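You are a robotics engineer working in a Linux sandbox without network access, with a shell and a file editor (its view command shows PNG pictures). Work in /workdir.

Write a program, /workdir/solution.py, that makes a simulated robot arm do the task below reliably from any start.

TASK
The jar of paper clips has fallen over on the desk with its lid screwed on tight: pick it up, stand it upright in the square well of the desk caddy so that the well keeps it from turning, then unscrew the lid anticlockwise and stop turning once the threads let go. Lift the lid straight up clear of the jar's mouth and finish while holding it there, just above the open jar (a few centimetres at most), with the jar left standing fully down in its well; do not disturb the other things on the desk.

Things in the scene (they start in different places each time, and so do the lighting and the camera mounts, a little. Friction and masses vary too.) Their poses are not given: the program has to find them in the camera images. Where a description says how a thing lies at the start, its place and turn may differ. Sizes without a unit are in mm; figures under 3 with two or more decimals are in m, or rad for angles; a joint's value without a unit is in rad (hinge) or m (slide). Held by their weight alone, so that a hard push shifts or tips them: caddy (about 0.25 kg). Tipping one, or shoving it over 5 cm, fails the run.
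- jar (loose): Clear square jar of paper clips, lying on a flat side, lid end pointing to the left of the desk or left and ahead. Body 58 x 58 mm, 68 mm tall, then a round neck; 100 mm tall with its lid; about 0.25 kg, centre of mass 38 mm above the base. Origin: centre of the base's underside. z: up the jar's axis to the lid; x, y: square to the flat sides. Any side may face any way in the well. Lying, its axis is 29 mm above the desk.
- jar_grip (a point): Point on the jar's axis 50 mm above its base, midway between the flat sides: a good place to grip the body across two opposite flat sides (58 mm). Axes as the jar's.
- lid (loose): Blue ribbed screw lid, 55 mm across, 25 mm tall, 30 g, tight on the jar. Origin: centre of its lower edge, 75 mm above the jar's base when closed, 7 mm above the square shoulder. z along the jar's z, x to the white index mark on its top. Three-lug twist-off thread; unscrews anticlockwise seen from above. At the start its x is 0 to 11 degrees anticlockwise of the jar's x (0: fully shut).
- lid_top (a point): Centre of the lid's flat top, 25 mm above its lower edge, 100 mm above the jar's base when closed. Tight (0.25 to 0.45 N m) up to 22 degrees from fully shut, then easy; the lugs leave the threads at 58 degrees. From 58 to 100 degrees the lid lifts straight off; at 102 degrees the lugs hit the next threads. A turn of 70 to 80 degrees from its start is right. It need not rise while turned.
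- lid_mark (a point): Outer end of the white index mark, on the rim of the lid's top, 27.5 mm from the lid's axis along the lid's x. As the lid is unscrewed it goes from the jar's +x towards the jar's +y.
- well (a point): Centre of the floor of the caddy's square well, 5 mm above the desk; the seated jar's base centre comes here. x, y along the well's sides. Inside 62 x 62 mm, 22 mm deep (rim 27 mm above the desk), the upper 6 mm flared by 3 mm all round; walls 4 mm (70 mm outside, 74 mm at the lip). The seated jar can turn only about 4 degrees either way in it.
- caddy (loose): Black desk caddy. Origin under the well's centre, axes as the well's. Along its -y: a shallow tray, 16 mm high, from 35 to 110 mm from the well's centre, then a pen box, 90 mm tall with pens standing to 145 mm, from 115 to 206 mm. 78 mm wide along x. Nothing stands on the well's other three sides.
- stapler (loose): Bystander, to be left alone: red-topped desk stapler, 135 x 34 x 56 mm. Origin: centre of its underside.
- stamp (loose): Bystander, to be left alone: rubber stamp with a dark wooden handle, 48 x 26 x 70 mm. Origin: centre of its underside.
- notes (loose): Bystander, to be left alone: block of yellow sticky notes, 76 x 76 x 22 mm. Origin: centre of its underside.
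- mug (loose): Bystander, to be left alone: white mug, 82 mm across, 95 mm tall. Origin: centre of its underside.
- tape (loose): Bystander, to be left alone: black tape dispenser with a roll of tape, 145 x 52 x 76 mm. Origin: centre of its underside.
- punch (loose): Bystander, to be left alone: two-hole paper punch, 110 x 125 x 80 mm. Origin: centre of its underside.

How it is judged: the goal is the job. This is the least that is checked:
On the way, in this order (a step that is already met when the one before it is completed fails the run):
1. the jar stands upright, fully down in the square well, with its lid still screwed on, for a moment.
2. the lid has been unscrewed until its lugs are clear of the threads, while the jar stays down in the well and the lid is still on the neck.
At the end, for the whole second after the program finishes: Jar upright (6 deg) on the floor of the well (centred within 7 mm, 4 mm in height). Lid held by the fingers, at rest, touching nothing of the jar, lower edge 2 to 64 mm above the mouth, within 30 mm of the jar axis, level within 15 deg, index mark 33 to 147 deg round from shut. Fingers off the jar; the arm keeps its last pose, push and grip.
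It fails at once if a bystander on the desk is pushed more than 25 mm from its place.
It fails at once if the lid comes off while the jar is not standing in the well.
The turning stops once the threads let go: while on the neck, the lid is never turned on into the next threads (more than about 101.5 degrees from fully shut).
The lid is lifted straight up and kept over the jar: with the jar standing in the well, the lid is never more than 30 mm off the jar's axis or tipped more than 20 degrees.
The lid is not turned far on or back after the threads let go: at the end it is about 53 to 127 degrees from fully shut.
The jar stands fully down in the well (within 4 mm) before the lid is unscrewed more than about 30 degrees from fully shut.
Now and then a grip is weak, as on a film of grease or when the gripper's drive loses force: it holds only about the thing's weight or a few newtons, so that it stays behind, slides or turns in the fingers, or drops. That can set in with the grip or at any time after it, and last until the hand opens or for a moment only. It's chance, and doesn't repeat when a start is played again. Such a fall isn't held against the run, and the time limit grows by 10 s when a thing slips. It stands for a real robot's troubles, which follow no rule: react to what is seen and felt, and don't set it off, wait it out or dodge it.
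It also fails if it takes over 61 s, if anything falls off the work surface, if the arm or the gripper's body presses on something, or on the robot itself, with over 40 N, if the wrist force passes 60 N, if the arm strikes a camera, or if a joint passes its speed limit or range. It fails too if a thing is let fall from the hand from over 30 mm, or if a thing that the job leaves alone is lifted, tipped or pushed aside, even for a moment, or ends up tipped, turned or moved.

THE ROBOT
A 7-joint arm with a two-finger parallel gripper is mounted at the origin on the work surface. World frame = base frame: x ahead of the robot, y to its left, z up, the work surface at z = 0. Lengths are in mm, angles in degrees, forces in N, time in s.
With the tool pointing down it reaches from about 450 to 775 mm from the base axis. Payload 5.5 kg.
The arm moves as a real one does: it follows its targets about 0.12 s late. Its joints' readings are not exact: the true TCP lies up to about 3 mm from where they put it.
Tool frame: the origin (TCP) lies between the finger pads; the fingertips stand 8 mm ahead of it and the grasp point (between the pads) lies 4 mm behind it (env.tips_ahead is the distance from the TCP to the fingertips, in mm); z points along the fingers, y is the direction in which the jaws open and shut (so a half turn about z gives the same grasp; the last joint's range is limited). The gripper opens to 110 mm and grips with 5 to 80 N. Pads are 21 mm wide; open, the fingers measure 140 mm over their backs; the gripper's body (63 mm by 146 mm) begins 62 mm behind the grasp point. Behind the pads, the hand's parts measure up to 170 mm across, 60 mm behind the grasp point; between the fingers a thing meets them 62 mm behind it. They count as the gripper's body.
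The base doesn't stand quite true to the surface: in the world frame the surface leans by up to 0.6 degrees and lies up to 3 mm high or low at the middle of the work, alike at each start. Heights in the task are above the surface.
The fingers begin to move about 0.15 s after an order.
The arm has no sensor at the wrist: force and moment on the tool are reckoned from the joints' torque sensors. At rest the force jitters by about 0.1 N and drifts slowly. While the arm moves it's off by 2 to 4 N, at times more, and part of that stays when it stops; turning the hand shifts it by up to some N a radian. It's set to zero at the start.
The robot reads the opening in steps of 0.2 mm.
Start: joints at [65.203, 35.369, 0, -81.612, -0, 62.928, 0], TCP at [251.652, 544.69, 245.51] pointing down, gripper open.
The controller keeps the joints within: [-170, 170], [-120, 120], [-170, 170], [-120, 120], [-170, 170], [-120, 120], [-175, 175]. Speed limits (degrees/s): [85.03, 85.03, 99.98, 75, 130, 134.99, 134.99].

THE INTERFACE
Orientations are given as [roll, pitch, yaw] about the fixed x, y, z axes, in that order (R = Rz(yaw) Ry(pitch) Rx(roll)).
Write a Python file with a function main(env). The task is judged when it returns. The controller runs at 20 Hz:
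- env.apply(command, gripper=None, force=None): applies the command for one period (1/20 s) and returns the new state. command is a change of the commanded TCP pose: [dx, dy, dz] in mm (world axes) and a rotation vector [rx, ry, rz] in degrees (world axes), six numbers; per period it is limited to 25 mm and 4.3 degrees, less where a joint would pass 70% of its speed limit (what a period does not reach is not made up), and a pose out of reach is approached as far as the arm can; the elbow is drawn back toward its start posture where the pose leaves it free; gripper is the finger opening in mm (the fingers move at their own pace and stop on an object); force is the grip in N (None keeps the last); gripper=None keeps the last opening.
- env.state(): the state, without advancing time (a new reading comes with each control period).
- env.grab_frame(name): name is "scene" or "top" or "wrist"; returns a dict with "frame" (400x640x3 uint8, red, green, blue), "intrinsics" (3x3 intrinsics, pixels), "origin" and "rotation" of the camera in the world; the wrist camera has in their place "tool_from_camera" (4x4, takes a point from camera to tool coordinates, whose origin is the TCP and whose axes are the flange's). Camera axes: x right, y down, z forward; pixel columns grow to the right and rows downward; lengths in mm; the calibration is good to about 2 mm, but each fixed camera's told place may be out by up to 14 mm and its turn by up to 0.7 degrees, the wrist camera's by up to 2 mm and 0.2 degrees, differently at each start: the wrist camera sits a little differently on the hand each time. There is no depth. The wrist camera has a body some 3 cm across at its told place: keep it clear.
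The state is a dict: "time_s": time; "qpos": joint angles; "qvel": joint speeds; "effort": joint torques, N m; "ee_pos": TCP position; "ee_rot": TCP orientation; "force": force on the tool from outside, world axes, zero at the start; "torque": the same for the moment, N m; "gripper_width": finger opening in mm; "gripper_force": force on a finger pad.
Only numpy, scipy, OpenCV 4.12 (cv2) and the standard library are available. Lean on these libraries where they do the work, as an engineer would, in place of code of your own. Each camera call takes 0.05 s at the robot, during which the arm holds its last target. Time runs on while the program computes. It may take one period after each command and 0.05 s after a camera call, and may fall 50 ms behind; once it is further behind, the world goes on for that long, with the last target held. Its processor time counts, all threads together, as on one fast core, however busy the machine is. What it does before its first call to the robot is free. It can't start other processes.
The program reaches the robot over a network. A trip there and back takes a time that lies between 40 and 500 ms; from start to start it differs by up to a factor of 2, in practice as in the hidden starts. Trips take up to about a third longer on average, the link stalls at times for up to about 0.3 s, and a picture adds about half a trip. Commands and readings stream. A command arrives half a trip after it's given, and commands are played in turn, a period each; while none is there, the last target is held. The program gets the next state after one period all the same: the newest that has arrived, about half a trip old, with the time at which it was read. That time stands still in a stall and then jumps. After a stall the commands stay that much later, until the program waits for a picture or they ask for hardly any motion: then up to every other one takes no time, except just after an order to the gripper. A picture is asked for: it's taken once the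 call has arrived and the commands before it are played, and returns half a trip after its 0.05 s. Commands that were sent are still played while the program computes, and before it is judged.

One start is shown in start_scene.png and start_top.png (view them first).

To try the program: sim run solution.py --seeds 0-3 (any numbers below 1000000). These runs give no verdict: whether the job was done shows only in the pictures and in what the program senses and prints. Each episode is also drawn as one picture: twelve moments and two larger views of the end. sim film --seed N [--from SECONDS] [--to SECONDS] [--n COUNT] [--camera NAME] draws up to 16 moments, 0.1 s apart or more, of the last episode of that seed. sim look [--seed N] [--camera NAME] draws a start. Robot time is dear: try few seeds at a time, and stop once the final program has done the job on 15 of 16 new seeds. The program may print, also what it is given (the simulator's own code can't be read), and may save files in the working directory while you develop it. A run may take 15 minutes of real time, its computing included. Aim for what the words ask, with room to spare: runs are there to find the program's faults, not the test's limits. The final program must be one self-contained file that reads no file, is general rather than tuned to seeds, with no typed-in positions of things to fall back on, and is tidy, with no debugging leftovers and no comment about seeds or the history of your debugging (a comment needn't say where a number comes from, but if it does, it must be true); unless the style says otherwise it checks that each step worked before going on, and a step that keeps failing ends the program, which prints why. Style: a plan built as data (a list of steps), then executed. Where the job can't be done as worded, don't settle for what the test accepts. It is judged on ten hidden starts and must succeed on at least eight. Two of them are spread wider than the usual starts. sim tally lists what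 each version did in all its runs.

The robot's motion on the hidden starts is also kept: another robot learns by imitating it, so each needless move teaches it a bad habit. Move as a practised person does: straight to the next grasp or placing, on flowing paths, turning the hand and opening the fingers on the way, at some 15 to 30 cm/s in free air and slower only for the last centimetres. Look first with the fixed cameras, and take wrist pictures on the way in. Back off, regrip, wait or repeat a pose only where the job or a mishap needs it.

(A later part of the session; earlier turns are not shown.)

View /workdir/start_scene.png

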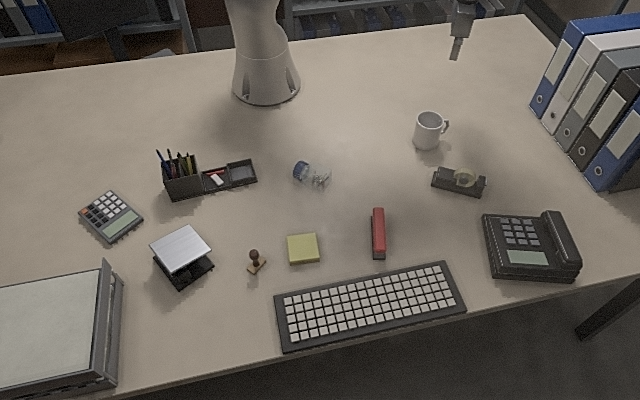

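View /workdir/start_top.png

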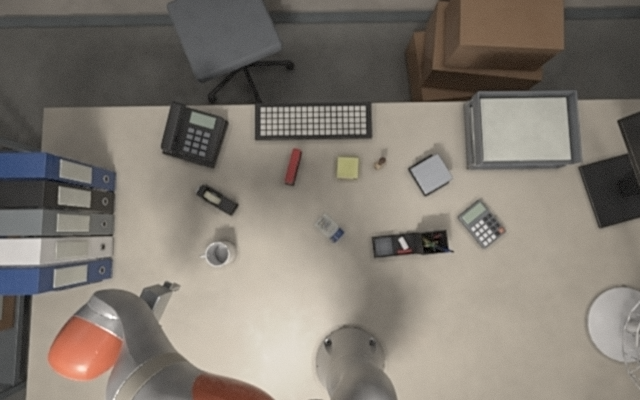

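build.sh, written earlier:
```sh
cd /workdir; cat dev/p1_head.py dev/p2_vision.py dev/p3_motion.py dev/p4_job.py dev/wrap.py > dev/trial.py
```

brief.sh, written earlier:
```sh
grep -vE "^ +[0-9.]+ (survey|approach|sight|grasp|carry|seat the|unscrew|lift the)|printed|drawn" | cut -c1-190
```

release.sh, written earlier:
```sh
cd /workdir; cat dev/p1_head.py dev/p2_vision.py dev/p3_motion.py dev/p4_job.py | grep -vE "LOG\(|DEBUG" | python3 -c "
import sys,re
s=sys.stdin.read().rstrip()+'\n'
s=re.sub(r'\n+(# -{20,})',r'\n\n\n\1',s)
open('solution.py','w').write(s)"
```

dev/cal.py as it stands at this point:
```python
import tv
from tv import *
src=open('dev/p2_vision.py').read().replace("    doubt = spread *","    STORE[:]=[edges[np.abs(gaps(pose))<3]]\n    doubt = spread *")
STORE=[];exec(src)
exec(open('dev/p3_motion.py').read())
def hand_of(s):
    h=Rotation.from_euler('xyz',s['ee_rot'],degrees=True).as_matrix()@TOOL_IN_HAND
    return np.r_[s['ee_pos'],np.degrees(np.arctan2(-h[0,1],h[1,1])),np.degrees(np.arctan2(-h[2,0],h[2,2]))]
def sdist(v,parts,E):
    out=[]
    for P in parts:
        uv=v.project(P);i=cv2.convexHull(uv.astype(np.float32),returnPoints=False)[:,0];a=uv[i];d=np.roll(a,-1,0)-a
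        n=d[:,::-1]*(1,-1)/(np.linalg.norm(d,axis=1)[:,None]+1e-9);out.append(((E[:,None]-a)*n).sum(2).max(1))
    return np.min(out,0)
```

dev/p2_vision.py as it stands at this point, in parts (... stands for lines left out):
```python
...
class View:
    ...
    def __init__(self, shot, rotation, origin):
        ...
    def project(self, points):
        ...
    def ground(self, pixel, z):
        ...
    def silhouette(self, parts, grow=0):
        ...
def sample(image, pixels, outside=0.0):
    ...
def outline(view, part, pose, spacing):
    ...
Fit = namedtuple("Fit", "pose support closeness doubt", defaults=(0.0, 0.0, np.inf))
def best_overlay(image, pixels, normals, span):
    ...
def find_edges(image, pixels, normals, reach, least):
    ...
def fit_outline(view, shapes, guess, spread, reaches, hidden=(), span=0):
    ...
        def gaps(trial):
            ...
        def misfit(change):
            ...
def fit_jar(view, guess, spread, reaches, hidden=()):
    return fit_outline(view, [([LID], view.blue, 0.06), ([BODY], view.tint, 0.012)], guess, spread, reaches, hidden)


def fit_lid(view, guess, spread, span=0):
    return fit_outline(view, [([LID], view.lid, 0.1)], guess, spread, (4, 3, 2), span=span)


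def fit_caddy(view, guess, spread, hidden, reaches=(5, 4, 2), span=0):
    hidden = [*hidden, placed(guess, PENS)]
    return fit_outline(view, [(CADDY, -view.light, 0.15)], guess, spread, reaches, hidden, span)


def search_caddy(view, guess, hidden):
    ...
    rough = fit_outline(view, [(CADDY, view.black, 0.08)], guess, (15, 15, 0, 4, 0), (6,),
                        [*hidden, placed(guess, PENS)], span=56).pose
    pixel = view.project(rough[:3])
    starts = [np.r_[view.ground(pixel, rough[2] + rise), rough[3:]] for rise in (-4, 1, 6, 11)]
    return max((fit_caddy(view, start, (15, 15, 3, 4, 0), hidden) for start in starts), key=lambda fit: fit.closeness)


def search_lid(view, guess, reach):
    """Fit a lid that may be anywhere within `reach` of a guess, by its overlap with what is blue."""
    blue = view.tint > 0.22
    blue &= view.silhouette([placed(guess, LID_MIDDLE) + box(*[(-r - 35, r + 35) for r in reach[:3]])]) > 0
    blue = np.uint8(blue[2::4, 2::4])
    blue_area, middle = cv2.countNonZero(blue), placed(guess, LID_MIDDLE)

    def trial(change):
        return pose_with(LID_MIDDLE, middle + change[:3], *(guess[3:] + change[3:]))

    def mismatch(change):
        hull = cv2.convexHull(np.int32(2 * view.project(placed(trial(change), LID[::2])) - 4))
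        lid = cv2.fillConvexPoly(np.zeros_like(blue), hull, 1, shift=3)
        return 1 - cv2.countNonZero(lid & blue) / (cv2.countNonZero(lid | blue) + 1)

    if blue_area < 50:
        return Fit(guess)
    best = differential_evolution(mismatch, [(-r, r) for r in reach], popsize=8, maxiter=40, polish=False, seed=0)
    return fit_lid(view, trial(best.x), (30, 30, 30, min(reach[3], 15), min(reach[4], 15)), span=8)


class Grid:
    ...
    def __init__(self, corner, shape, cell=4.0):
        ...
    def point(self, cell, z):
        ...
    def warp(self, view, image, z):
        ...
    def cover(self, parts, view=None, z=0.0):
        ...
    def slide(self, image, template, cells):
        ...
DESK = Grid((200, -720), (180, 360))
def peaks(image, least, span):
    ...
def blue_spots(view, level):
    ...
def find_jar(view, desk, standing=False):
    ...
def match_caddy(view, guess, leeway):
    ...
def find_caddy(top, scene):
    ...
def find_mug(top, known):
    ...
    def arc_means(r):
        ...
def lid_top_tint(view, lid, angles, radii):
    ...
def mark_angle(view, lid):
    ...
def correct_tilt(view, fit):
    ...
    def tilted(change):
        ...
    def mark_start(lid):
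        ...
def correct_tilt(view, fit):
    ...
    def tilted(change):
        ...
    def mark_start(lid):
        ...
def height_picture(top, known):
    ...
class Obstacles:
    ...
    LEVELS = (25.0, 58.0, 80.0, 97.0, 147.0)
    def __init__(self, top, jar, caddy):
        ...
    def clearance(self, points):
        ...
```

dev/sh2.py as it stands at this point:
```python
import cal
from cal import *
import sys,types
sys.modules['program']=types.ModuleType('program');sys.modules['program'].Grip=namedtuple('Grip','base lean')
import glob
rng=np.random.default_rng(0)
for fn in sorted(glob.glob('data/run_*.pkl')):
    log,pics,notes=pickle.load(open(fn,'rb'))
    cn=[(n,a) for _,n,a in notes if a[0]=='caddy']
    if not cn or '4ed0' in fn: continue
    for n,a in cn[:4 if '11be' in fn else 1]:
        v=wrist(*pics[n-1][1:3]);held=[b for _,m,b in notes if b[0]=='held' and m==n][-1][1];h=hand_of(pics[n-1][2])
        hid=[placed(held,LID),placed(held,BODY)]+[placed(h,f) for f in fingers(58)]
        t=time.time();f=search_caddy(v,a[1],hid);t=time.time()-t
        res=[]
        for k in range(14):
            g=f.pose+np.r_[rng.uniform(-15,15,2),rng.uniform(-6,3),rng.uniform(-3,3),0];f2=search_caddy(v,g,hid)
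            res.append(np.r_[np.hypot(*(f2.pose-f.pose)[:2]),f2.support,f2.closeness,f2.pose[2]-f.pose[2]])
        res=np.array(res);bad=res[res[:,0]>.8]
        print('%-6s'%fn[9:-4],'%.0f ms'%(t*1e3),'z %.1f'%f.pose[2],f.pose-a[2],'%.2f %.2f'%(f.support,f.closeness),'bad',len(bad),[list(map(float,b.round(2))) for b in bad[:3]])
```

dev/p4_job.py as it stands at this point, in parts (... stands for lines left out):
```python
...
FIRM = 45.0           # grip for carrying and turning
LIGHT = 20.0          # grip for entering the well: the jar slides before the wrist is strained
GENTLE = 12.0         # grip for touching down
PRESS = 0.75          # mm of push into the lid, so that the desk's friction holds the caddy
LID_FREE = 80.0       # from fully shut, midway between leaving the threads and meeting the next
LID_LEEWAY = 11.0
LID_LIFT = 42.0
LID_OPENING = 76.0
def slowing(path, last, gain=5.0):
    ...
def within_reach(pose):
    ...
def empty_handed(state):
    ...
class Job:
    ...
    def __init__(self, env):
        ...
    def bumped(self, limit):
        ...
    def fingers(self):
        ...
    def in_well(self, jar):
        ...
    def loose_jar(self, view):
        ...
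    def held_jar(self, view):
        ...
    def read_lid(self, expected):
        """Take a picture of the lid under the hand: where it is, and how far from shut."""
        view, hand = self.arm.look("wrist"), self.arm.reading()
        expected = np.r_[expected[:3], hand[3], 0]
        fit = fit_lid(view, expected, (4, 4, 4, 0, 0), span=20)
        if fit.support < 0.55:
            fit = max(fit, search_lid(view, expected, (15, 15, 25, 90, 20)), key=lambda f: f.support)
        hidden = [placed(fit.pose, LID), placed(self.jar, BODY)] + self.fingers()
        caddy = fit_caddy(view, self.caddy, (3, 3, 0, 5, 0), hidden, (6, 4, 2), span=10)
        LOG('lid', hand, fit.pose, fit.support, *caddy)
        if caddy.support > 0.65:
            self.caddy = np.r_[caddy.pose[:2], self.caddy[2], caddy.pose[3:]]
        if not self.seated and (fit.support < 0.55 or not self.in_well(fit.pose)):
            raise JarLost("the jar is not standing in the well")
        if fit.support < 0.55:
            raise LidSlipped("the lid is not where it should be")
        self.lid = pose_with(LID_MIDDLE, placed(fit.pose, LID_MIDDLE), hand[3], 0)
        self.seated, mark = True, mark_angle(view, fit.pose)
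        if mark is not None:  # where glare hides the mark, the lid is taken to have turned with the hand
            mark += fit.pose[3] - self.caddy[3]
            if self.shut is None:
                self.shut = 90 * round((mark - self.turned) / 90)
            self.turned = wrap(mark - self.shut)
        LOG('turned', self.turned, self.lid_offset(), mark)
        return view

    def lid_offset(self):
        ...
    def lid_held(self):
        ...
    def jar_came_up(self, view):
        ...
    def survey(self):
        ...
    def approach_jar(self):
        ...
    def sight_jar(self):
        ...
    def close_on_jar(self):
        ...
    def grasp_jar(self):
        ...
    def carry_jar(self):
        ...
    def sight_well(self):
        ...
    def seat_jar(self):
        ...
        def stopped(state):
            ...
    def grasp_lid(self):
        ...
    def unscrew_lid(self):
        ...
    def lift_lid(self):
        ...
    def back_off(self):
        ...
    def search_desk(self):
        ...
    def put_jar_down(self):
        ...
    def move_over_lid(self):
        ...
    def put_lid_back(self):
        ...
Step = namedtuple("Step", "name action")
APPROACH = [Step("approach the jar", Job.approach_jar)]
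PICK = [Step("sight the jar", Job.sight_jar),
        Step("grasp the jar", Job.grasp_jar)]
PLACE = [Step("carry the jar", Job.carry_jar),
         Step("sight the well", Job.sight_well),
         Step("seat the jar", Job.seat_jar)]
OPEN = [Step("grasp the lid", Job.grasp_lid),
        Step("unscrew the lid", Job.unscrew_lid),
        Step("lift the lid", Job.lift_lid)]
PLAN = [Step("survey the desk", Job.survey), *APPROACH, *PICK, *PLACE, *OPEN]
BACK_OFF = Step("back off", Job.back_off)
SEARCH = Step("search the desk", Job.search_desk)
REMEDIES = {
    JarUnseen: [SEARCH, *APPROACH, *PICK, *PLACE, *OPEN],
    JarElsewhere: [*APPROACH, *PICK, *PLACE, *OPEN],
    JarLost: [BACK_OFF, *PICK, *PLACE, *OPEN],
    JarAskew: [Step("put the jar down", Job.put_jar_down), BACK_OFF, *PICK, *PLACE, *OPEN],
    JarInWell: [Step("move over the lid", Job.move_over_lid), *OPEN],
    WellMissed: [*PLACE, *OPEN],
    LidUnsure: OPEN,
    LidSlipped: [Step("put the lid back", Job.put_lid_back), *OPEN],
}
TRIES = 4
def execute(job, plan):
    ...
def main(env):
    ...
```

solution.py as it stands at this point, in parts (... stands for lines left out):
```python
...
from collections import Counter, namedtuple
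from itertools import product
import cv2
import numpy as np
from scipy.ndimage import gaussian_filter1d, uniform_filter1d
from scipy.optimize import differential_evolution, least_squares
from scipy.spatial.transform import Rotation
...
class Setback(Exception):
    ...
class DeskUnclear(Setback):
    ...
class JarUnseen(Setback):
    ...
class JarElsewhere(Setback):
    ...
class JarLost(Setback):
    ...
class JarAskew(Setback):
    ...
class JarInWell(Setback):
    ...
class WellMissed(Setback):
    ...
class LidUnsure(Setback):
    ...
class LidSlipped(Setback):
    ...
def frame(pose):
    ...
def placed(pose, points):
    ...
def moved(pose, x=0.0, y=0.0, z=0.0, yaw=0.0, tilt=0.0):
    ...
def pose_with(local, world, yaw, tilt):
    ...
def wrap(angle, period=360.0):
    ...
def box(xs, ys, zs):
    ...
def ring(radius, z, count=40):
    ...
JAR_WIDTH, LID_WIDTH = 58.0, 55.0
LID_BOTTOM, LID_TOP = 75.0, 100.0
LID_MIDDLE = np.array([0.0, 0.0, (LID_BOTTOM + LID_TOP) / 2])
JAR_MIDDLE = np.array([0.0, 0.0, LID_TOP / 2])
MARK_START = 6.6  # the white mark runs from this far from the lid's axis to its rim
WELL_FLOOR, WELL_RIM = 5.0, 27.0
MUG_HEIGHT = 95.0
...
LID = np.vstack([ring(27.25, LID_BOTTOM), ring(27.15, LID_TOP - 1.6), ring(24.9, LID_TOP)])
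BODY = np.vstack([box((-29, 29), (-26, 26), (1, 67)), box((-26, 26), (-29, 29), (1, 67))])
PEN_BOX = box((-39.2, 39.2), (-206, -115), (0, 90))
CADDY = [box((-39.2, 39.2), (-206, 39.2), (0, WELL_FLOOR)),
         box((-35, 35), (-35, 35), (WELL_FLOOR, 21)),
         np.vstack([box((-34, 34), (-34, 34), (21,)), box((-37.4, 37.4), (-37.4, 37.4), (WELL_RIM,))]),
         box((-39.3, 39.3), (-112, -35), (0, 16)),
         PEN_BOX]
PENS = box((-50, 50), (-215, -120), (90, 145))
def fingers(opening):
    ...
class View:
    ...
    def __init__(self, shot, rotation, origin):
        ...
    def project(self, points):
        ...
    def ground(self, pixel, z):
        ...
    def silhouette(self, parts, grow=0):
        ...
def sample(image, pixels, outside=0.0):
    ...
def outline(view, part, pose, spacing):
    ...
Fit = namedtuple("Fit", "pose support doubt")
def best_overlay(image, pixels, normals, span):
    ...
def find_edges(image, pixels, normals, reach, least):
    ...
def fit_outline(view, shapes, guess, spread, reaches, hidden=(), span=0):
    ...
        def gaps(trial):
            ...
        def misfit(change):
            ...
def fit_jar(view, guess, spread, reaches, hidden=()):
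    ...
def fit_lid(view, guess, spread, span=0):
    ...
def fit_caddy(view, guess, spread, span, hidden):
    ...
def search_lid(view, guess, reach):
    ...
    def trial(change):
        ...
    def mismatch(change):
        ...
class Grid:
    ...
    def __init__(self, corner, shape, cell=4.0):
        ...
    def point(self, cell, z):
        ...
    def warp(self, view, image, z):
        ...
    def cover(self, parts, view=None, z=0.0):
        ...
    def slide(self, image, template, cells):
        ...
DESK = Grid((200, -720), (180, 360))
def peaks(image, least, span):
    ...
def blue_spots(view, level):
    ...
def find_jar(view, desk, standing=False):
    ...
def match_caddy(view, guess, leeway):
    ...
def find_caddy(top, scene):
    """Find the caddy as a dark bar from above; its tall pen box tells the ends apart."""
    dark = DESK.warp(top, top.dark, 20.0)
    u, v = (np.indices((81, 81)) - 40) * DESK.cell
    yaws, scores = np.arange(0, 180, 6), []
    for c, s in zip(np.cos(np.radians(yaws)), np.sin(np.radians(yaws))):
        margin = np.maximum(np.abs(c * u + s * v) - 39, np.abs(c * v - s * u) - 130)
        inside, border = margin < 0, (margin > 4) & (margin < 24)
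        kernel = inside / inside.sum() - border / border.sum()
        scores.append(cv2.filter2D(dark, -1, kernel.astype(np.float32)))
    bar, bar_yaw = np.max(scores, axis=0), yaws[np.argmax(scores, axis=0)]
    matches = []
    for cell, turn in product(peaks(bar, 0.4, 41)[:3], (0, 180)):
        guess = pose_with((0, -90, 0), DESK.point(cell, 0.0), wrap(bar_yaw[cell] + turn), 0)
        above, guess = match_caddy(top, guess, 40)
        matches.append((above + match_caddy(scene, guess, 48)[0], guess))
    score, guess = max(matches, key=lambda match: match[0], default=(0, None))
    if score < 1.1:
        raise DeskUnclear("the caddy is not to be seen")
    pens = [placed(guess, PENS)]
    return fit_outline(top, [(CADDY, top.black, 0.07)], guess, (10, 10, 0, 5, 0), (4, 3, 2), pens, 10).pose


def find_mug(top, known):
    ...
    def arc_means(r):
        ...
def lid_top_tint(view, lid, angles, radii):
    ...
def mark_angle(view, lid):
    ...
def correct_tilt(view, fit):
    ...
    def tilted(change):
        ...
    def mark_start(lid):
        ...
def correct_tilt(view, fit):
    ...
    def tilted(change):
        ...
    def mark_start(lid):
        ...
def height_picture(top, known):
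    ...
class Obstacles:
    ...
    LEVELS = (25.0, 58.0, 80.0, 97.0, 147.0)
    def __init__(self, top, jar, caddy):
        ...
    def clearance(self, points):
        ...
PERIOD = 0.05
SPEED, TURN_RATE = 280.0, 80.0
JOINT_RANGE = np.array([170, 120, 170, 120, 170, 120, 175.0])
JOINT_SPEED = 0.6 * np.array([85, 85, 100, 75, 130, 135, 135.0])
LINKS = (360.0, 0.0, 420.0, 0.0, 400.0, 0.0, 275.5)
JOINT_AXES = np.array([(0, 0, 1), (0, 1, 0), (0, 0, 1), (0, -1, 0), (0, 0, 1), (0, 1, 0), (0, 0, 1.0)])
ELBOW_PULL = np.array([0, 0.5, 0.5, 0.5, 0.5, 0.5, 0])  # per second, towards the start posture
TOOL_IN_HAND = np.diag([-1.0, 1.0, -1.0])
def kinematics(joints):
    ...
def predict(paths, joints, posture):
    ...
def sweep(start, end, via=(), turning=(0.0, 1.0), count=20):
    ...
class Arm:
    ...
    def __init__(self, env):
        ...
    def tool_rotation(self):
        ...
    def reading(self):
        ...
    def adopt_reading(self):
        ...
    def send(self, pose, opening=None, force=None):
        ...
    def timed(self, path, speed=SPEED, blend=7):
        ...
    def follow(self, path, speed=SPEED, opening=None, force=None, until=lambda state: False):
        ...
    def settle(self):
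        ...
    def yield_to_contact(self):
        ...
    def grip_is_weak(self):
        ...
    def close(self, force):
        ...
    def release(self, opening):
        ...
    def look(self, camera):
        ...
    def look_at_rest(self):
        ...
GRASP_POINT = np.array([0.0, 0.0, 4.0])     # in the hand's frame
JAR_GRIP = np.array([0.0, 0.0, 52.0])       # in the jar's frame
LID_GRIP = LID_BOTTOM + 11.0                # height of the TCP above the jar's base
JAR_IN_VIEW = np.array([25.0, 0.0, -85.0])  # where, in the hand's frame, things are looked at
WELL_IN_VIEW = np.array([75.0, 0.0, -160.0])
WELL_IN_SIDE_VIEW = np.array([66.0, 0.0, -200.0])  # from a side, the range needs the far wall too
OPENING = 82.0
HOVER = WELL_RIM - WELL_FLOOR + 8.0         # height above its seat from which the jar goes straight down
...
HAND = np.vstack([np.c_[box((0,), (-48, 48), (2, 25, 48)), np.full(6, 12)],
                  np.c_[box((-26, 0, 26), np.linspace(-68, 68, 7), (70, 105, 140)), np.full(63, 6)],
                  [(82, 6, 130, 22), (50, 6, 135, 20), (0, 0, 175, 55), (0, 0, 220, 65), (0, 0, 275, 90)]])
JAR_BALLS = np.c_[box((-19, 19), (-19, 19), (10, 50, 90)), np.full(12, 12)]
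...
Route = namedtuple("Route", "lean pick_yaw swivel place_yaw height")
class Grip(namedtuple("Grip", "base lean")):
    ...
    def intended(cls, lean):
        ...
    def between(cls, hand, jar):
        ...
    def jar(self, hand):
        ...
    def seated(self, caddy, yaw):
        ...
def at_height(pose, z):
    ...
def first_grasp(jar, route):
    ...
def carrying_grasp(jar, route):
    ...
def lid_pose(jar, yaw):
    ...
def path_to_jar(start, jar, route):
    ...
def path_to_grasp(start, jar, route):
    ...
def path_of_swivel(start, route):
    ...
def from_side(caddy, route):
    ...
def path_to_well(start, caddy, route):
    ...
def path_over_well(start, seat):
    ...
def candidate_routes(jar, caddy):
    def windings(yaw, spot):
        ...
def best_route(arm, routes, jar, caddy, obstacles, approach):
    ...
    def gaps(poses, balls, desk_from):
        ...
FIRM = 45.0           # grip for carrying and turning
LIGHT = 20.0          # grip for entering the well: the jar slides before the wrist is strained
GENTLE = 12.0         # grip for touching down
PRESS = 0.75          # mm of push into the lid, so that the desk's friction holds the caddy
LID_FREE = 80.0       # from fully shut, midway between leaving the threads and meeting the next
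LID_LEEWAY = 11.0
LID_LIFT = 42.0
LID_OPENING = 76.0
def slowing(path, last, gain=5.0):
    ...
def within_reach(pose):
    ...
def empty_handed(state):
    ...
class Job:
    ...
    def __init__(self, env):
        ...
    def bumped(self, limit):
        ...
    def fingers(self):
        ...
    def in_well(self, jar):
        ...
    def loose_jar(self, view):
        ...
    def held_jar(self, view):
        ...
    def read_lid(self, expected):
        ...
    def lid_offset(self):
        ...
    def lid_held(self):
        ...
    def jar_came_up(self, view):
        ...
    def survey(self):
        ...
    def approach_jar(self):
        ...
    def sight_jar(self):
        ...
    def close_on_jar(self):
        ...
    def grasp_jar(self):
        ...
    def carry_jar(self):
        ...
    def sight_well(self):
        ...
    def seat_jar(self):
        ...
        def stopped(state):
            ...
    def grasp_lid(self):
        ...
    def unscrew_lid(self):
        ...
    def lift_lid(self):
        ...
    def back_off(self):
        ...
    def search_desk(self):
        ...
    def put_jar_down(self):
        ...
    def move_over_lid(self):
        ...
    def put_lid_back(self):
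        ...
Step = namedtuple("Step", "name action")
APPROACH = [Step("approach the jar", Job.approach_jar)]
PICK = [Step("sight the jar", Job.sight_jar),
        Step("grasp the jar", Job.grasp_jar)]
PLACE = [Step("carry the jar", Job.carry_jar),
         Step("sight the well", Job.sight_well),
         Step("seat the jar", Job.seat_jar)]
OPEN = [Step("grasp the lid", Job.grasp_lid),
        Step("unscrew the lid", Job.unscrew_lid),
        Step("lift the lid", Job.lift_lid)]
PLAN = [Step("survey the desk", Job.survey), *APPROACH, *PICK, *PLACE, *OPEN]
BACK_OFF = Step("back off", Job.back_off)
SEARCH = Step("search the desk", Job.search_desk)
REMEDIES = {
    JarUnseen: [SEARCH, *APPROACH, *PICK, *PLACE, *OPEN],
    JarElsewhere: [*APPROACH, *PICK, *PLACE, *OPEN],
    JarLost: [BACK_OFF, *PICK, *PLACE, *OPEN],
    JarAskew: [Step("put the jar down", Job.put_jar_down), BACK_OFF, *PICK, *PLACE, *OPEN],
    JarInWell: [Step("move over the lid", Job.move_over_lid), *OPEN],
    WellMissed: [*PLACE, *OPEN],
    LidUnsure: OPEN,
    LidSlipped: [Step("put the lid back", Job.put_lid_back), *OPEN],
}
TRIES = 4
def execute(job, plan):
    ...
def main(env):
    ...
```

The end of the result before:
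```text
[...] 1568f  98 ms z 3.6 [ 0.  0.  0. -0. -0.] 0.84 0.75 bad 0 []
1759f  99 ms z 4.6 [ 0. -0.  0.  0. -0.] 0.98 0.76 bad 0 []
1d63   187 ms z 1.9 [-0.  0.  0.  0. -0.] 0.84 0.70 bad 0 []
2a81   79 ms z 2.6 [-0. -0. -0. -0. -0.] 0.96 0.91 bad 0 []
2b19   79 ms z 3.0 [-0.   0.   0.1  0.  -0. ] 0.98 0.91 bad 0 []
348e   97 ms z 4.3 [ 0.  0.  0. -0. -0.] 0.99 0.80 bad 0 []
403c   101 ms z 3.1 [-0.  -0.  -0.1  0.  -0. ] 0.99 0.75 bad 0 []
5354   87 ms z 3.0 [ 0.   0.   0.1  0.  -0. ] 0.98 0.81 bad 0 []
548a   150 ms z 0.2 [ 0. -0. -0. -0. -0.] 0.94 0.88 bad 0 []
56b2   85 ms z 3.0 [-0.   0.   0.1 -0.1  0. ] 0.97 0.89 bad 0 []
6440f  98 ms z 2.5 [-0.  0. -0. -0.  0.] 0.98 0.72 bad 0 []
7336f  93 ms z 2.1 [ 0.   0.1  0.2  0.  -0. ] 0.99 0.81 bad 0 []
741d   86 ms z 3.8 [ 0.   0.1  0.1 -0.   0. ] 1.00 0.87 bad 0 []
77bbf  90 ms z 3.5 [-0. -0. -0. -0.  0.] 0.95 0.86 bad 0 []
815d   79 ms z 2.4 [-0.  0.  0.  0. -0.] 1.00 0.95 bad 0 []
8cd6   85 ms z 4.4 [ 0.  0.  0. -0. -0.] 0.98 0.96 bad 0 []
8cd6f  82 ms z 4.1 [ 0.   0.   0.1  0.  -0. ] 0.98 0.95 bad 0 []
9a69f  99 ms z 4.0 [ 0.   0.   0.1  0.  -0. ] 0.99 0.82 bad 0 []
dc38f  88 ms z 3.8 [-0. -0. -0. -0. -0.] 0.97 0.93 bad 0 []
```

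```bash
cd /workdir; cat > dev/z.py <<'E'
import cal
from cal import *
import sys,types,glob
sys.modules['program']=types.ModuleType('program');sys.modules['program'].Grip=namedtuple('Grip','base lean')
ims=[]
log,pics,notes=pickle.load(open(f'data/run_11be.pkl','rb'))
for n,a in [(n,a) for _,n,a in notes if a[0]=='caddy'][1:3]:
    v=wrist(*pics[n-1][1:3]);held=[b for _,m,b in notes if b[0]=='held' and m==n][-1][1];h=hand_of(pics[n-1][2])
    hid=[placed(held,LID),placed(held,BODY)]+[placed(h,f) for f in fingers(58)]
    row=[]
    for z in (-4,0,4,8,12):
        g=np.r_[v.ground(v.project(a[2][:3]),z),a[2][3:]];f=fit_caddy(v,g,(15,15,3,4,0),hid);print(z,*f)
        if z in(-4,12):
            k=5;im=cv2.resize(pics[n-1][1]['frame'][...,::-1],None,fx=k,fy=k,interpolation=cv2.INTER_CUBIC)
            if z>0:
              for e in STORE[0]: cv2.circle(im,tuple(((e+.5)*k).astype(int)),2,(0,0,255),-1)
            row.append(im[:160*k,230*k:420*k])
    ims.append(np.hstack(row));print(np.round(v.light[60,250:275]*100),np.round(v.light[60,385:410]*100))
cv2.imwrite('pics/e.png',np.vstack(ims))
E
python3 dev/z.py
```

View /workdir/pics/e.png

```text
-4 [ 505.8 -109.9   -4.5    1.3   -0. ] 0.9203539823008849 0.834461691721114 0.13244981006400094
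0 [ 505.8 -109.9   -4.5    1.3   -0. ] 0.9439252336448598 0.8555402869756757 0.13381164203064544
4 [ 505.8 -109.9   -4.5    1.4   -0. ] 0.9439252336448598 0.8483087676248284 0.1343527453359738
8 [ 505.8 -109.8   -4.4    1.4   -0. ] 0.9523809523809523 0.8464018350923991 0.1362150799344065
12 [ 505.8 -109.8   -4.3    1.4   -0. ] 0.9345794392523364 0.8099295810278551 0.13762145437450568
[89. 89. 88. 88. 88. 87. 87. 87. 87. 87. 87. 83. 70. 57. 52. 52. 47. 32. 20. 17. 18. 18. 18. 19. 24.] [56. 49. 39. 34. 33. 33. 33. 33. 35. 38. 33. 26. 24. 28. 38. 44. 45. 45. 45. 46. 46. 46. 46. 47. 47.]
-4 [ 505.3 -109.9   -4.6    1.4   -0. ] 0.9298245614035088 0.8275151543946948 0.1313046445223185
0 [ 505.3 -109.9   -4.5    1.4   -0. ] 0.9375 0.8382392017283415 0.13144517593789806
4 [ 505.3 -109.9   -4.5    1.4   -0. ] 0.9459459459459459 0.8172408493092286 0.13373368785680229
8 [ 505.3 -109.9   -4.4    1.4   -0. ] 0.9369369369369369 0.8156471052128209 0.13350287706825967
12 [ 505.3 -109.9   -4.3    1.4   -0. ] 0.9351851851851852 0.8057607568865609 0.13638976617023593
[88. 89. 89. 88. 88. 87. 87. 86. 86. 86. 87. 87. 86. 79. 63. 53. 53. 51. 39. 25. 18. 18. 19. 19. 18.] [52. 54. 53. 47. 38. 33. 32. 33. 32. 32. 34. 37. 33. 27. 26. 31. 40. 45. 45. 45. 45. 44. 45. 45. 47.]
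```

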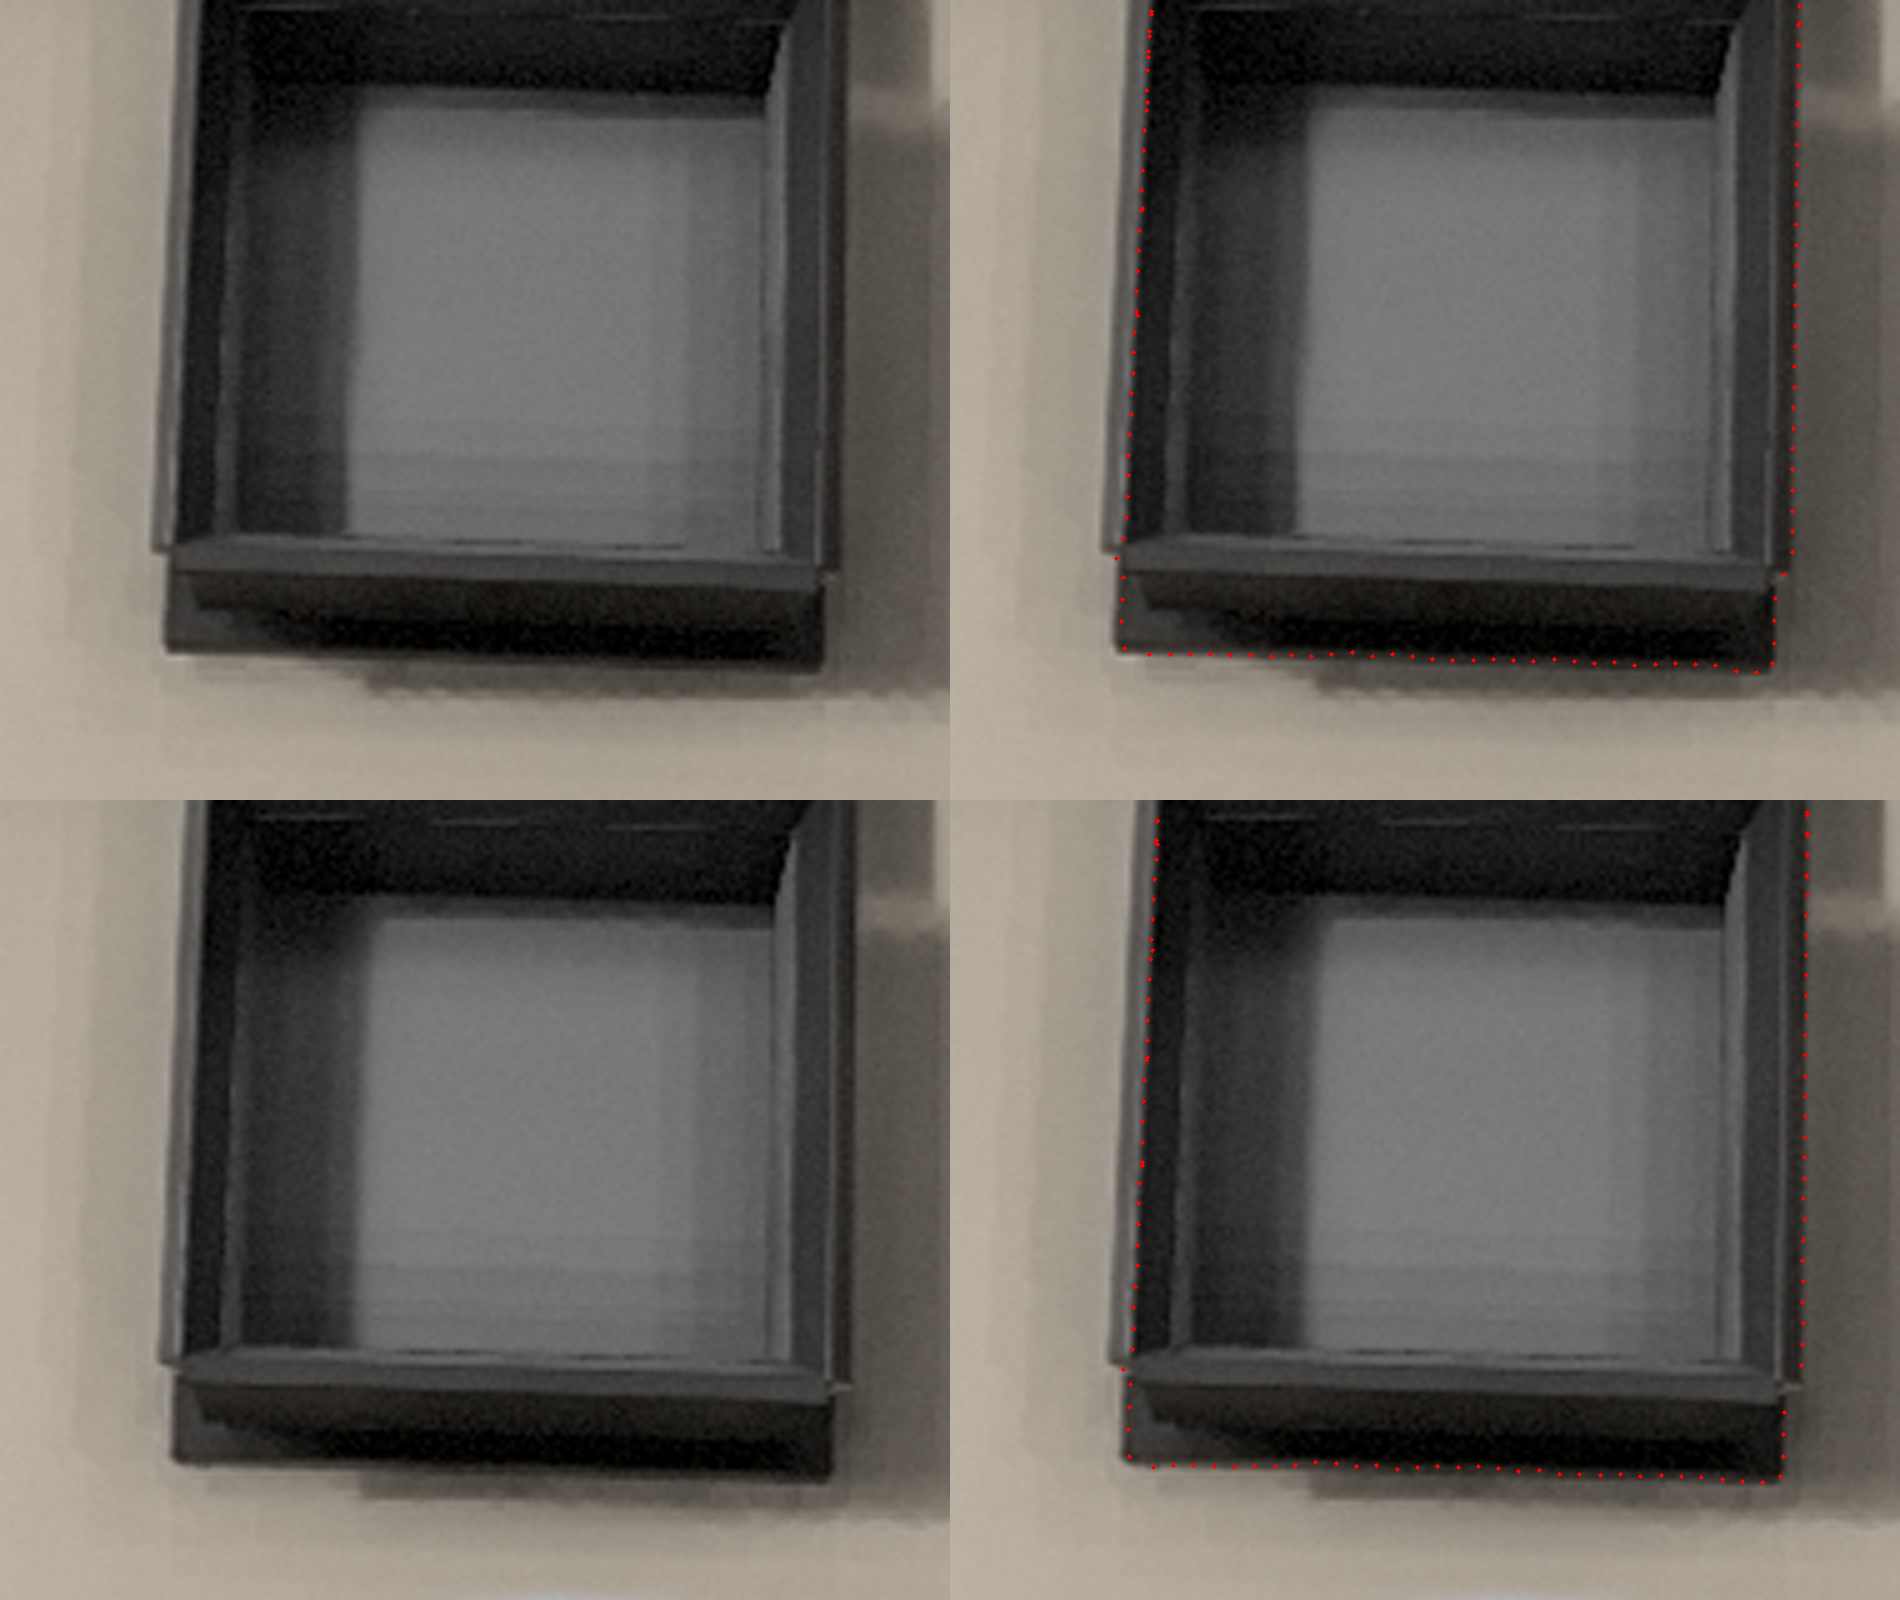

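```bash
cd /workdir; python3 - <<'E'
s=open('dev/p2_vision.py').read()
a=s.index("def fit_caddy");b=s.index("def search_lid")
s=s[:a]+'''def fit_caddy(view, guess, spread, hidden, reaches, span=0, image=None):
    shape = CADDY, -view.light if image is None else image, 0.15 if image is None else 0.07
    return fit_outline(view, [shape], guess, spread, reaches, [*hidden, placed(guess, PENS)], span)


def search_caddy(view, guess, hidden):
    """Find the caddy by its blackness, which its shadow lacks, then fit its edges.

    Light on the well's lip makes a false edge just inside the true one, so the fit is also
    tried with the darkest tones merged.
    """
    spread, merged = (15, 15, 3, 4, 0), -np.maximum(view.light, 0.3)
    rough = fit_caddy(view, guess, (15, 15, 0, 4, 0), hidden, (6,), span=56, image=view.black).pose
    outer = fit_caddy(view, rough, spread, hidden, (5, 4), image=merged).pose
    fits = fit_caddy(view, rough, spread, hidden, (5, 4, 2)), fit_caddy(view, outer, spread, hidden, (2, 2))
    if 'V' in globals(): print('     ',[(round(float(f.pose[2]),1),round(float(f.support),2),round(float(f.closeness),2)) for f in fits])
    return max(fits, key=lambda fit: fit.closeness)


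'''+s[b:]
open('dev/p2_vision.py','w').write(s)
s=open('dev/sh2.py').read()
s=s.replace("t=time.time();f=search_caddy(v,a[1],hid);","cal.V=1;t=time.time();f=search_caddy(v,a[1],hid);del cal.V;")
open('dev/sh2.py','w').write(s)
E
python3 dev/sh2.py
```

```text
      [(-4.3, 0.9, 0.76), (3.7, 1.0, 0.85)]
11be   102 ms z 3.7 [1.2 2.6 8.  0.1 0. ] 1.00 0.85 bad 0 []
      [(-4.5, 0.91, 0.83), (3.5, 0.97, 0.87)]
11be   63 ms z 3.5 [1.2 2.4 8.  0.1 0. ] 0.97 0.87 bad 0 []
      [(-4.5, 0.92, 0.82), (3.5, 0.96, 0.87)]
11be   59 ms z 3.5 [1.3 2.3 8.  0.1 0. ] 0.96 0.87 bad 0 []
      [(-4.3, 0.96, 0.77), (3.7, 0.98, 0.86)]
11be   64 ms z 3.7 [1.3 2.4 8.1 0.1 0. ] 0.98 0.86 bad 0 []
      [(3.5, 0.82, 0.76), (3.6, 0.88, 0.75)]
1568f  65 ms z 3.5 [0. 0. 0. 0. 0.] 0.82 0.76 bad 0 []
      [(4.6, 0.99, 0.79), (4.7, 0.98, 0.77)]
1759f  70 ms z 4.6 [0. 0. 0. 0. 0.] 0.99 0.79 bad 0 []
      [(1.9, 0.84, 0.7), (1.9, 0.84, 0.7)]
1d63   143 ms z 1.9 [-0.  0. -0.  0. -0.] 0.84 0.70 bad 0 []
      [(2.6, 0.95, 0.9), (2.6, 0.94, 0.89)]
2a81   57 ms z 2.6 [ 0.  0.  0. -0. -0.] 0.95 0.90 bad 0 []
      [(2.9, 0.97, 0.9), (2.9, 0.96, 0.89)]
2b19   54 ms z 2.9 [-0. -0. -0. -0. -0.] 0.97 0.90 bad 0 []
      [(4.3, 0.98, 0.8), (4.4, 0.97, 0.78)]
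348e   67 ms z 4.3 [0. 0. 0. 0. 0.] 0.98 0.80 bad 0 []
      [(3.1, 0.98, 0.76), (3.2, 0.98, 0.75)]
403c   68 ms z 3.1 [-0.  -0.  -0.2 -0.   0. ] 0.98 0.76 bad 0 []
      [(2.9, 0.99, 0.8), (2.9, 0.99, 0.82)]
5354   56 ms z 2.9 [ 0. -0. -0.  0. -0.] 0.99 0.82 bad 0 []
      [(0.1, 0.95, 0.88), (0.2, 0.95, 0.88)]
548a   120 ms z 0.2 [-0.  0. -0.  0. -0.] 0.95 0.88 bad 0 []
      [(2.9, 0.96, 0.86), (3.0, 0.97, 0.86)]
56b2   52 ms z 3.0 [-0.  0.  0. -0. -0.] 0.97 0.86 bad 0 []
      [(2.5, 0.97, 0.71), (2.5, 0.99, 0.72)]
6440f  63 ms z 2.5 [-0. -0.  0. -0. -0.] 0.99 0.72 bad 0 []
      [(1.9, 0.99, 0.8), (1.9, 0.98, 0.82)]
7336f  59 ms z 1.9 [ 0.  0.  0. -0. -0.] 0.98 0.82 bad 0 []
      [(3.7, 0.98, 0.84), (3.7, 0.99, 0.86)]
741d   56 ms z 3.7 [-0. -0. -0. -0. -0.] 0.99 0.86 bad 0 []
      [(3.5, 0.92, 0.85), (3.6, 0.96, 0.83)]
77bbf  60 ms z 3.5 [0. 0. 0. 0. 0.] 0.92 0.85 bad 0 []
      [(2.3, 0.99, 0.95), (2.3, 0.98, 0.94)]
815d   49 ms z 2.3 [-0. -0. -0. -0. -0.] 0.99 0.95 bad 0 []
      [(4.4, 0.97, 0.94), (4.5, 0.99, 0.95)]
8cd6   57 ms z 4.5 [ 0.   0.   0.1  0.  -0. ] 0.99 0.95 bad 0 []
      [(4.1, 0.98, 0.94), (4.1, 0.99, 0.95)]
8cd6f  54 ms z 4.1 [ 0.  0.  0.  0. -0.] 0.99 0.95 bad 0 []
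      [(3.9, 0.97, 0.81), (3.9, 0.97, 0.81)]
9a69f  62 ms z 3.9 [-0.  0.  0. -0. -0.] 0.97 0.81 bad 0 []
      [(3.8, 0.97, 0.93), (3.9, 0.98, 0.94)]
dc38f  59 ms z 3.9 [-0.   0.   0.1 -0.   0. ] 0.98 0.94 bad 0 []
```

```bash
cd /workdir; python3 - <<'E'
s=open('dev/p2_vision.py').read()
a=s.index("def fit_caddy");b=s.index("def search_lid")
s=s[:a]+'''def fit_caddy(view, image, guess, spread, reaches, hidden=(), span=0, least=0.15):
    return fit_outline(view, [(CADDY, image, least)], guess, spread, reaches, [*hidden, placed(guess, PENS)], span)


def search_caddy(view, guess, hidden):
    """Find the caddy by its blackness, which its shadow lacks, then fit its edges.

    Light on the well's lip makes a false edge just inside the true one, so the fit is also
    tried with the darkest tones merged.
    """
    spread, dim = (15, 15, 3, 4, 0), -view.light
    rough = fit_caddy(view, view.black, guess, (15, 15, 0, 4, 0), (6,), hidden, span=56, least=0.07).pose
    outer = fit_caddy(view, np.minimum(dim, -0.3), rough, spread, (5, 4), hidden, least=0.07).pose
    return max(fit_caddy(view, dim, rough, spread, (5, 4, 2), hidden),
               fit_caddy(view, dim, outer, spread, (2, 2), hidden), key=lambda fit: fit.closeness)


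'''+s[b:]
a="""    pens = [placed(guess, PENS)]
    return fit_outline(top, [(CADDY, top.black, 0.07)], guess, (10, 10, 0, 5, 0), (4, 3, 2), pens, 10).pose"""
assert a in s
s=s.replace(a,"    return fit_caddy(top, top.black, guess, (10, 10, 0, 5, 0), (4, 3, 2), span=10, least=0.07).pose")
open('dev/p2_vision.py','w').write(s)
s=open('dev/p4_job.py').read()
a="fit_caddy(view, self.caddy, (3, 3, 0, 5, 0), hidden, (6, 4, 2), span=10)";assert a in s
s=s.replace(a,"fit_caddy(view, -view.light, self.caddy, (3, 3, 0, 5, 0), (6, 4, 2), hidden, span=10)")
open('dev/p4_job.py','w').write(s)
E
python3 dev/sh2.py | awk '{print $1,$5,$(NF-1)}' | tr '\n' ';'; sh dev/build.sh; sh dev/release.sh; awk 'length>120{print FILENAME": "FNR": "length}' solution.py; sim run dev/trial.py --seeds 207 | sh dev/brief.sh
```

```bash
cd /workdir; sed -n 1,60p solution.py; sed -n '/^# -* vision/,/^class Grid/p' solution.py | sed -n 60,175p
```

```text
11be 3.7 0;11be 3.5 0;11be 3.5 0;11be 3.7 0;1568f 3.5 0;1759f 4.6 0;1d63 1.9 0;2a81 2.6 0;2b19 2.9 0;348e 4.3 0;403c 3.1 0;5354 2.9 0;548a 0.2 0;56b2 3.0 0;6440f 2.5 0;7336f 1.9 0;741d 3.7 0;77bbf 3.5 0;815d 2.3 0;8cd6 4.5 0;8cd6f 4.1 0;9a69f 3.9 0;dc38f 3.9 0;seed 207: ran (15.93 s, 0.72 s of it while the program computed)
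  peaks (forces smoothed over 0.04 s; joint_speed as a share of its limit): {'wrist_N': 24.43, 'joint_speed': 0.61}
     0.22 route [ 50.    1.1   0.  -86.8 130. ] {'cost': 6.8, 'T': 6.5, 'room': 11.9, 'gap': 19.7, 'n': 54.0, 'm': 30.0}
     2.55 jar [452.  283.1  28.4   4.2  90. ] 0.85 0.46 0.11
     2.55 route [ 55.    4.2   0.  -86.8 130. ] {'cost': 5.6, 'T': 5.2, 'room': 14.6, 'gap': 19.3, 'n': 54.0, 'm': 26.0}
     6.77 held [495.4  68.6  73.2 -86.8  30.3] 0.99 0.43 0.04 [ 0.6  2.9  1.3 -0.  -0. ] [ 0.5 -8.  -5.   0.  -6.2] 0.95
     6.77 tilt [ 1.  -5.1 -3.7 -0.  -6.2] 0.95
     6.77 caddy [503.8 -97.   -0.6   3.2   0. ] [ 506.5 -105.6    3.7    1.7    0. ] 1.0 0.85 0.15
     9.24 seat True [ 0.1 -0.1 -0.6 -0.  -0. ] [-5.9 11.1 22. ] [0. 0. 0.]
    11.69 lid [ 506.7 -107.    94.2  -88.4   -0. ] [ 507.9 -106.2    8.1  -88.4    0. ] 0.77 [ 507.6 -105.6    3.1    1.1    0. ] 0.87 0.8 3.01
    11.69 turned 1.55 [-0.7  1.2 -0.1] 91.55
    13.42 lid [ 507.5 -106.3   94.2  -10.    -0. ] [ 506.5 -104.8    7.6  -10.    -0. ] 0.81 [ 507.4 -102.8    3.1    1.9   -0. ] 0.98 0.91 0.07
    13.42 turned 79.04 [-1.3  1.2 -0.6] 169.04
    14.54 lid [ 507.5 -106.3  136.1   -9.9   -0. ] [ 506.3 -104.9   49.4   -9.9   -0. ] 0.83 [ 507.6 -102.6    3.1    1.7    0. ] 0.95 0.86 0.07
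    14.54 turned 79.44 [-1.4  1.2 -0.6] 169.44
    14.54 body 0.44 0.79
    Done: the lid is held above the open jar, 79 degrees from shut.
    TAG 11be
1 run
```

```text
"""Stand the fallen jar in the caddy's well, unscrew its lid and hold the lid above it.

Lengths are in mm and angles in degrees. The jaws' axis stays level throughout, so the
hand, the jar and the caddy all have poses of the form (x, y, z, yaw, tilt), whose frame
is Rz(yaw) Ry(tilt). At tilt 0 the jar is upright and the hand points straight down,
with the wrist camera on its +x side.

The job is the list of steps PLAN. Each step checks its result; after a setback, REMEDIES
gives the steps that take the place of the rest of the plan.
"""
from collections import Counter, namedtuple
from itertools import product

import cv2
import numpy as np
from scipy.ndimage import gaussian_filter1d, uniform_filter1d
from scipy.optimize import differential_evolution, least_squares
from scipy.spatial.transform import Rotation

cv2.setNumThreads(1)


class Setback(Exception):
    """A step did not go as planned. The message says why, and the type picks the remedy."""


class DeskUnclear(Setback):
    """The fixed cameras don't show what is needed."""


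class JarUnseen(Setback):
    """The wrist camera doesn't show the jar."""


class JarElsewhere(Setback):
    """The jar can't be grasped from where the hand is."""


class JarLost(Setback):
    """The jar is neither held nor in the well."""


class JarAskew(Setback):
    """The jar is held, but not so that it can be stood in the well."""


class JarInWell(Setback):
    """The jar has dropped into the well by itself."""


class WellMissed(Setback):
    """The jar is held well, but the well wasn't seen or wasn't entered."""


class LidUnsure(Setback):
    """The lid is on the jar, but not firmly held or not yet free."""


class LidSlipped(Setback):
    """The freed lid did not come up with the hand."""
    sides = pixels[end] - pixels[start]
    lengths = np.linalg.norm(sides, axis=1) + 1e-9
    reached = np.cumsum(lengths)
    along = np.arange(spacing / 2, min(reached[-1], 4000), spacing)
    side = np.searchsorted(reached, along)
    left = ((reached[side] - along) / lengths[side])[:, None]
    points = left * part[start[side]] + (1 - left) * part[end[side]]
    normals = sides[side, ::-1] * (1, -1) / lengths[side, None]
    return points, view.project(placed(pose, points)), normals


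# support: the share of the visible outline that lies near an edge; closeness: the same, counting
# only what lies right on one; doubt: in x or y, in mm.
Fit = namedtuple("Fit", "pose support closeness doubt", defaults=(0.0, 0.0, np.inf))


def best_overlay(image, pixels, normals, span):
    """Shift an outline by up to `span` pixels, and scale it a little, onto the most edges."""
    shifts = np.array(list(product(np.arange(-span, span + 1, 2.0), repeat=2)))[:, None]
    middle = pixels.mean(0)
    trials = np.concatenate([middle + scale * (pixels - middle) + shifts for scale in (0.97, 1.0, 1.03)])
    probes, reach = trials[:, ::2], 2.5 * normals[::2]
    fall = sample(image, probes - reach, np.nan) - sample(image, probes + reach, np.nan)
    return trials[np.nan_to_num(fall).clip(0, 0.45).sum(1).argmax()]


def find_edges(image, pixels, normals, reach, least):
    """The steepest fall along each normal, and whether it is steep enough to count."""
    offsets = np.arange(-reach - 1, reach + 1.1, 0.5)
    profile = sample(image, pixels[:, None] + offsets[:, None] * normals[:, None], np.nan)
    fall = np.nan_to_num(gaussian_filter1d(profile, 1.5, axis=1, order=1)) * -8
    peak = 1 + np.argmax(fall[:, 1:-1], axis=1)
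    before, top, after = (fall[np.arange(len(peak)), peak + k] for k in (-1, 0, 1))
    shift = offsets[peak] + 0.25 * (after - before) / (2 * top - before - after + 1e-6)
    return pixels + shift[:, None] * normals, (top > least) & (top >= before) & (top >= after)


def fit_outline(view, shapes, guess, spread, reaches, hidden=(), span=0):
    """Refine a pose until silhouettes lie on edges of the picture.

    shapes lists (parts, image, least fall of the image on leaving them). spread is the
    guess's uncertainty, reaches are the search distances in pixels of successive rounds,
    and span is how far off the outline may be before the first.
    """
    pose, spread = np.array(guess, float), np.array(spread, float) + 0.01
    blocked = view.silhouette(hidden, grow=4)
    spacing = np.clip(view.intrinsics[0, 0] * 2.5 / np.linalg.norm(guess[:3] - view.origin), 1.5, 5)
    for reach in reaches:
        found, visible, mask = [], 0, blocked * (span == 0)
        for parts, image, least in shapes:
            points, pixels, normals = map(np.vstack, zip(*(outline(view, part, pose, spacing) for part in parts)))
            mask |= view.silhouette([placed(pose, part) for part in parts])
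            clear = sample(mask, (pixels + 2.5 * normals)[None], outside=1)[0] == 0
            if not clear.any():
                continue
            points, pixels, normals = points[clear], pixels[clear], normals[clear]
            if span:
                image = np.where(blocked, np.float32("nan"), image)
                pixels = best_overlay(image, pixels, normals, span)
            edges, good = find_edges(image, pixels, normals, reach, least)
            found.append(np.c_[points, edges, normals][good])
            visible += len(points)
        if sum(map(len, found)) < 12:
            return Fit(pose)
        points, edges, normals = np.split(np.vstack(found), [3, 5], axis=1)
        scale = 3.0 if span else max(0.7, reach / 4)

        def gaps(trial):
            return ((view.project(placed(trial, points)) - edges) * normals).sum(1)

        def misfit(change):
            gap = gaps(guess + change * spread) / scale
            return np.r_[np.sign(gap) * np.sqrt(np.log1p(gap ** 2)), change]

        result = least_squares(misfit, (pose - guess) / spread, max_nfev=10)
        pose, span = guess + spread * result.x, 0
    doubt = spread * np.sqrt(np.diag(np.linalg.pinv(result.jac.T @ result.jac)))
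    gap = np.abs(gaps(pose))
    return Fit(pose, np.sum(gap < 0.5 * spacing) / visible, np.sum(np.exp(-gap ** 2)) / visible, doubt[:2].max())


def fit_jar(view, guess, spread, reaches, hidden=()):
    return fit_outline(view, [([LID], view.blue, 0.06), ([BODY], view.tint, 0.012)], guess, spread, reaches, hidden)


def fit_lid(view, guess, spread, span=0):
    return fit_outline(view, [([LID], view.lid, 0.1)], guess, spread, (4, 3, 2), span=span)


def fit_caddy(view, image, guess, spread, reaches, hidden=(), span=0, least=0.15):
    return fit_outline(view, [(CADDY, image, least)], guess, spread, reaches, [*hidden, placed(guess, PENS)], span)


def search_caddy(view, guess, hidden):
    """Find the caddy by its blackness, which its shadow lacks, then fit its edges.

    Light on the well's lip makes a false edge just inside the true one, so the fit is also
    tried with the darkest tones merged.
    """
    spread, dim = (15, 15, 3, 4, 0), -view.light
    rough = fit_caddy(view, view.black, guess, (15, 15, 0, 4, 0), (6,), hidden, span=56, least=0.07).pose
    outer = fit_caddy(view, np.minimum(dim, -0.3), rough, spread, (5, 4), hidden, least=0.07).pose
    return max(fit_caddy(view, dim, rough, spread, (5, 4, 2), hidden),
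               fit_caddy(view, dim, outer, spread, (2, 2), hidden), key=lambda fit: fit.closeness)


def search_lid(view, guess, reach):
    """Fit a lid that may be anywhere within `reach` of a guess, by its overlap with what is blue."""
    blue = view.tint > 0.22
    blue &= view.silhouette([placed(guess, LID_MIDDLE) + box(*[(-r - 35, r + 35) for r in reach[:3]])]) > 0
    blue = np.uint8(blue[2::4, 2::4])
    blue_area, middle = cv2.countNonZero(blue), placed(guess, LID_MIDDLE)

    def trial(change):
        return pose_with(LID_MIDDLE, middle + change[:3], *(guess[3:] + change[3:]))
```

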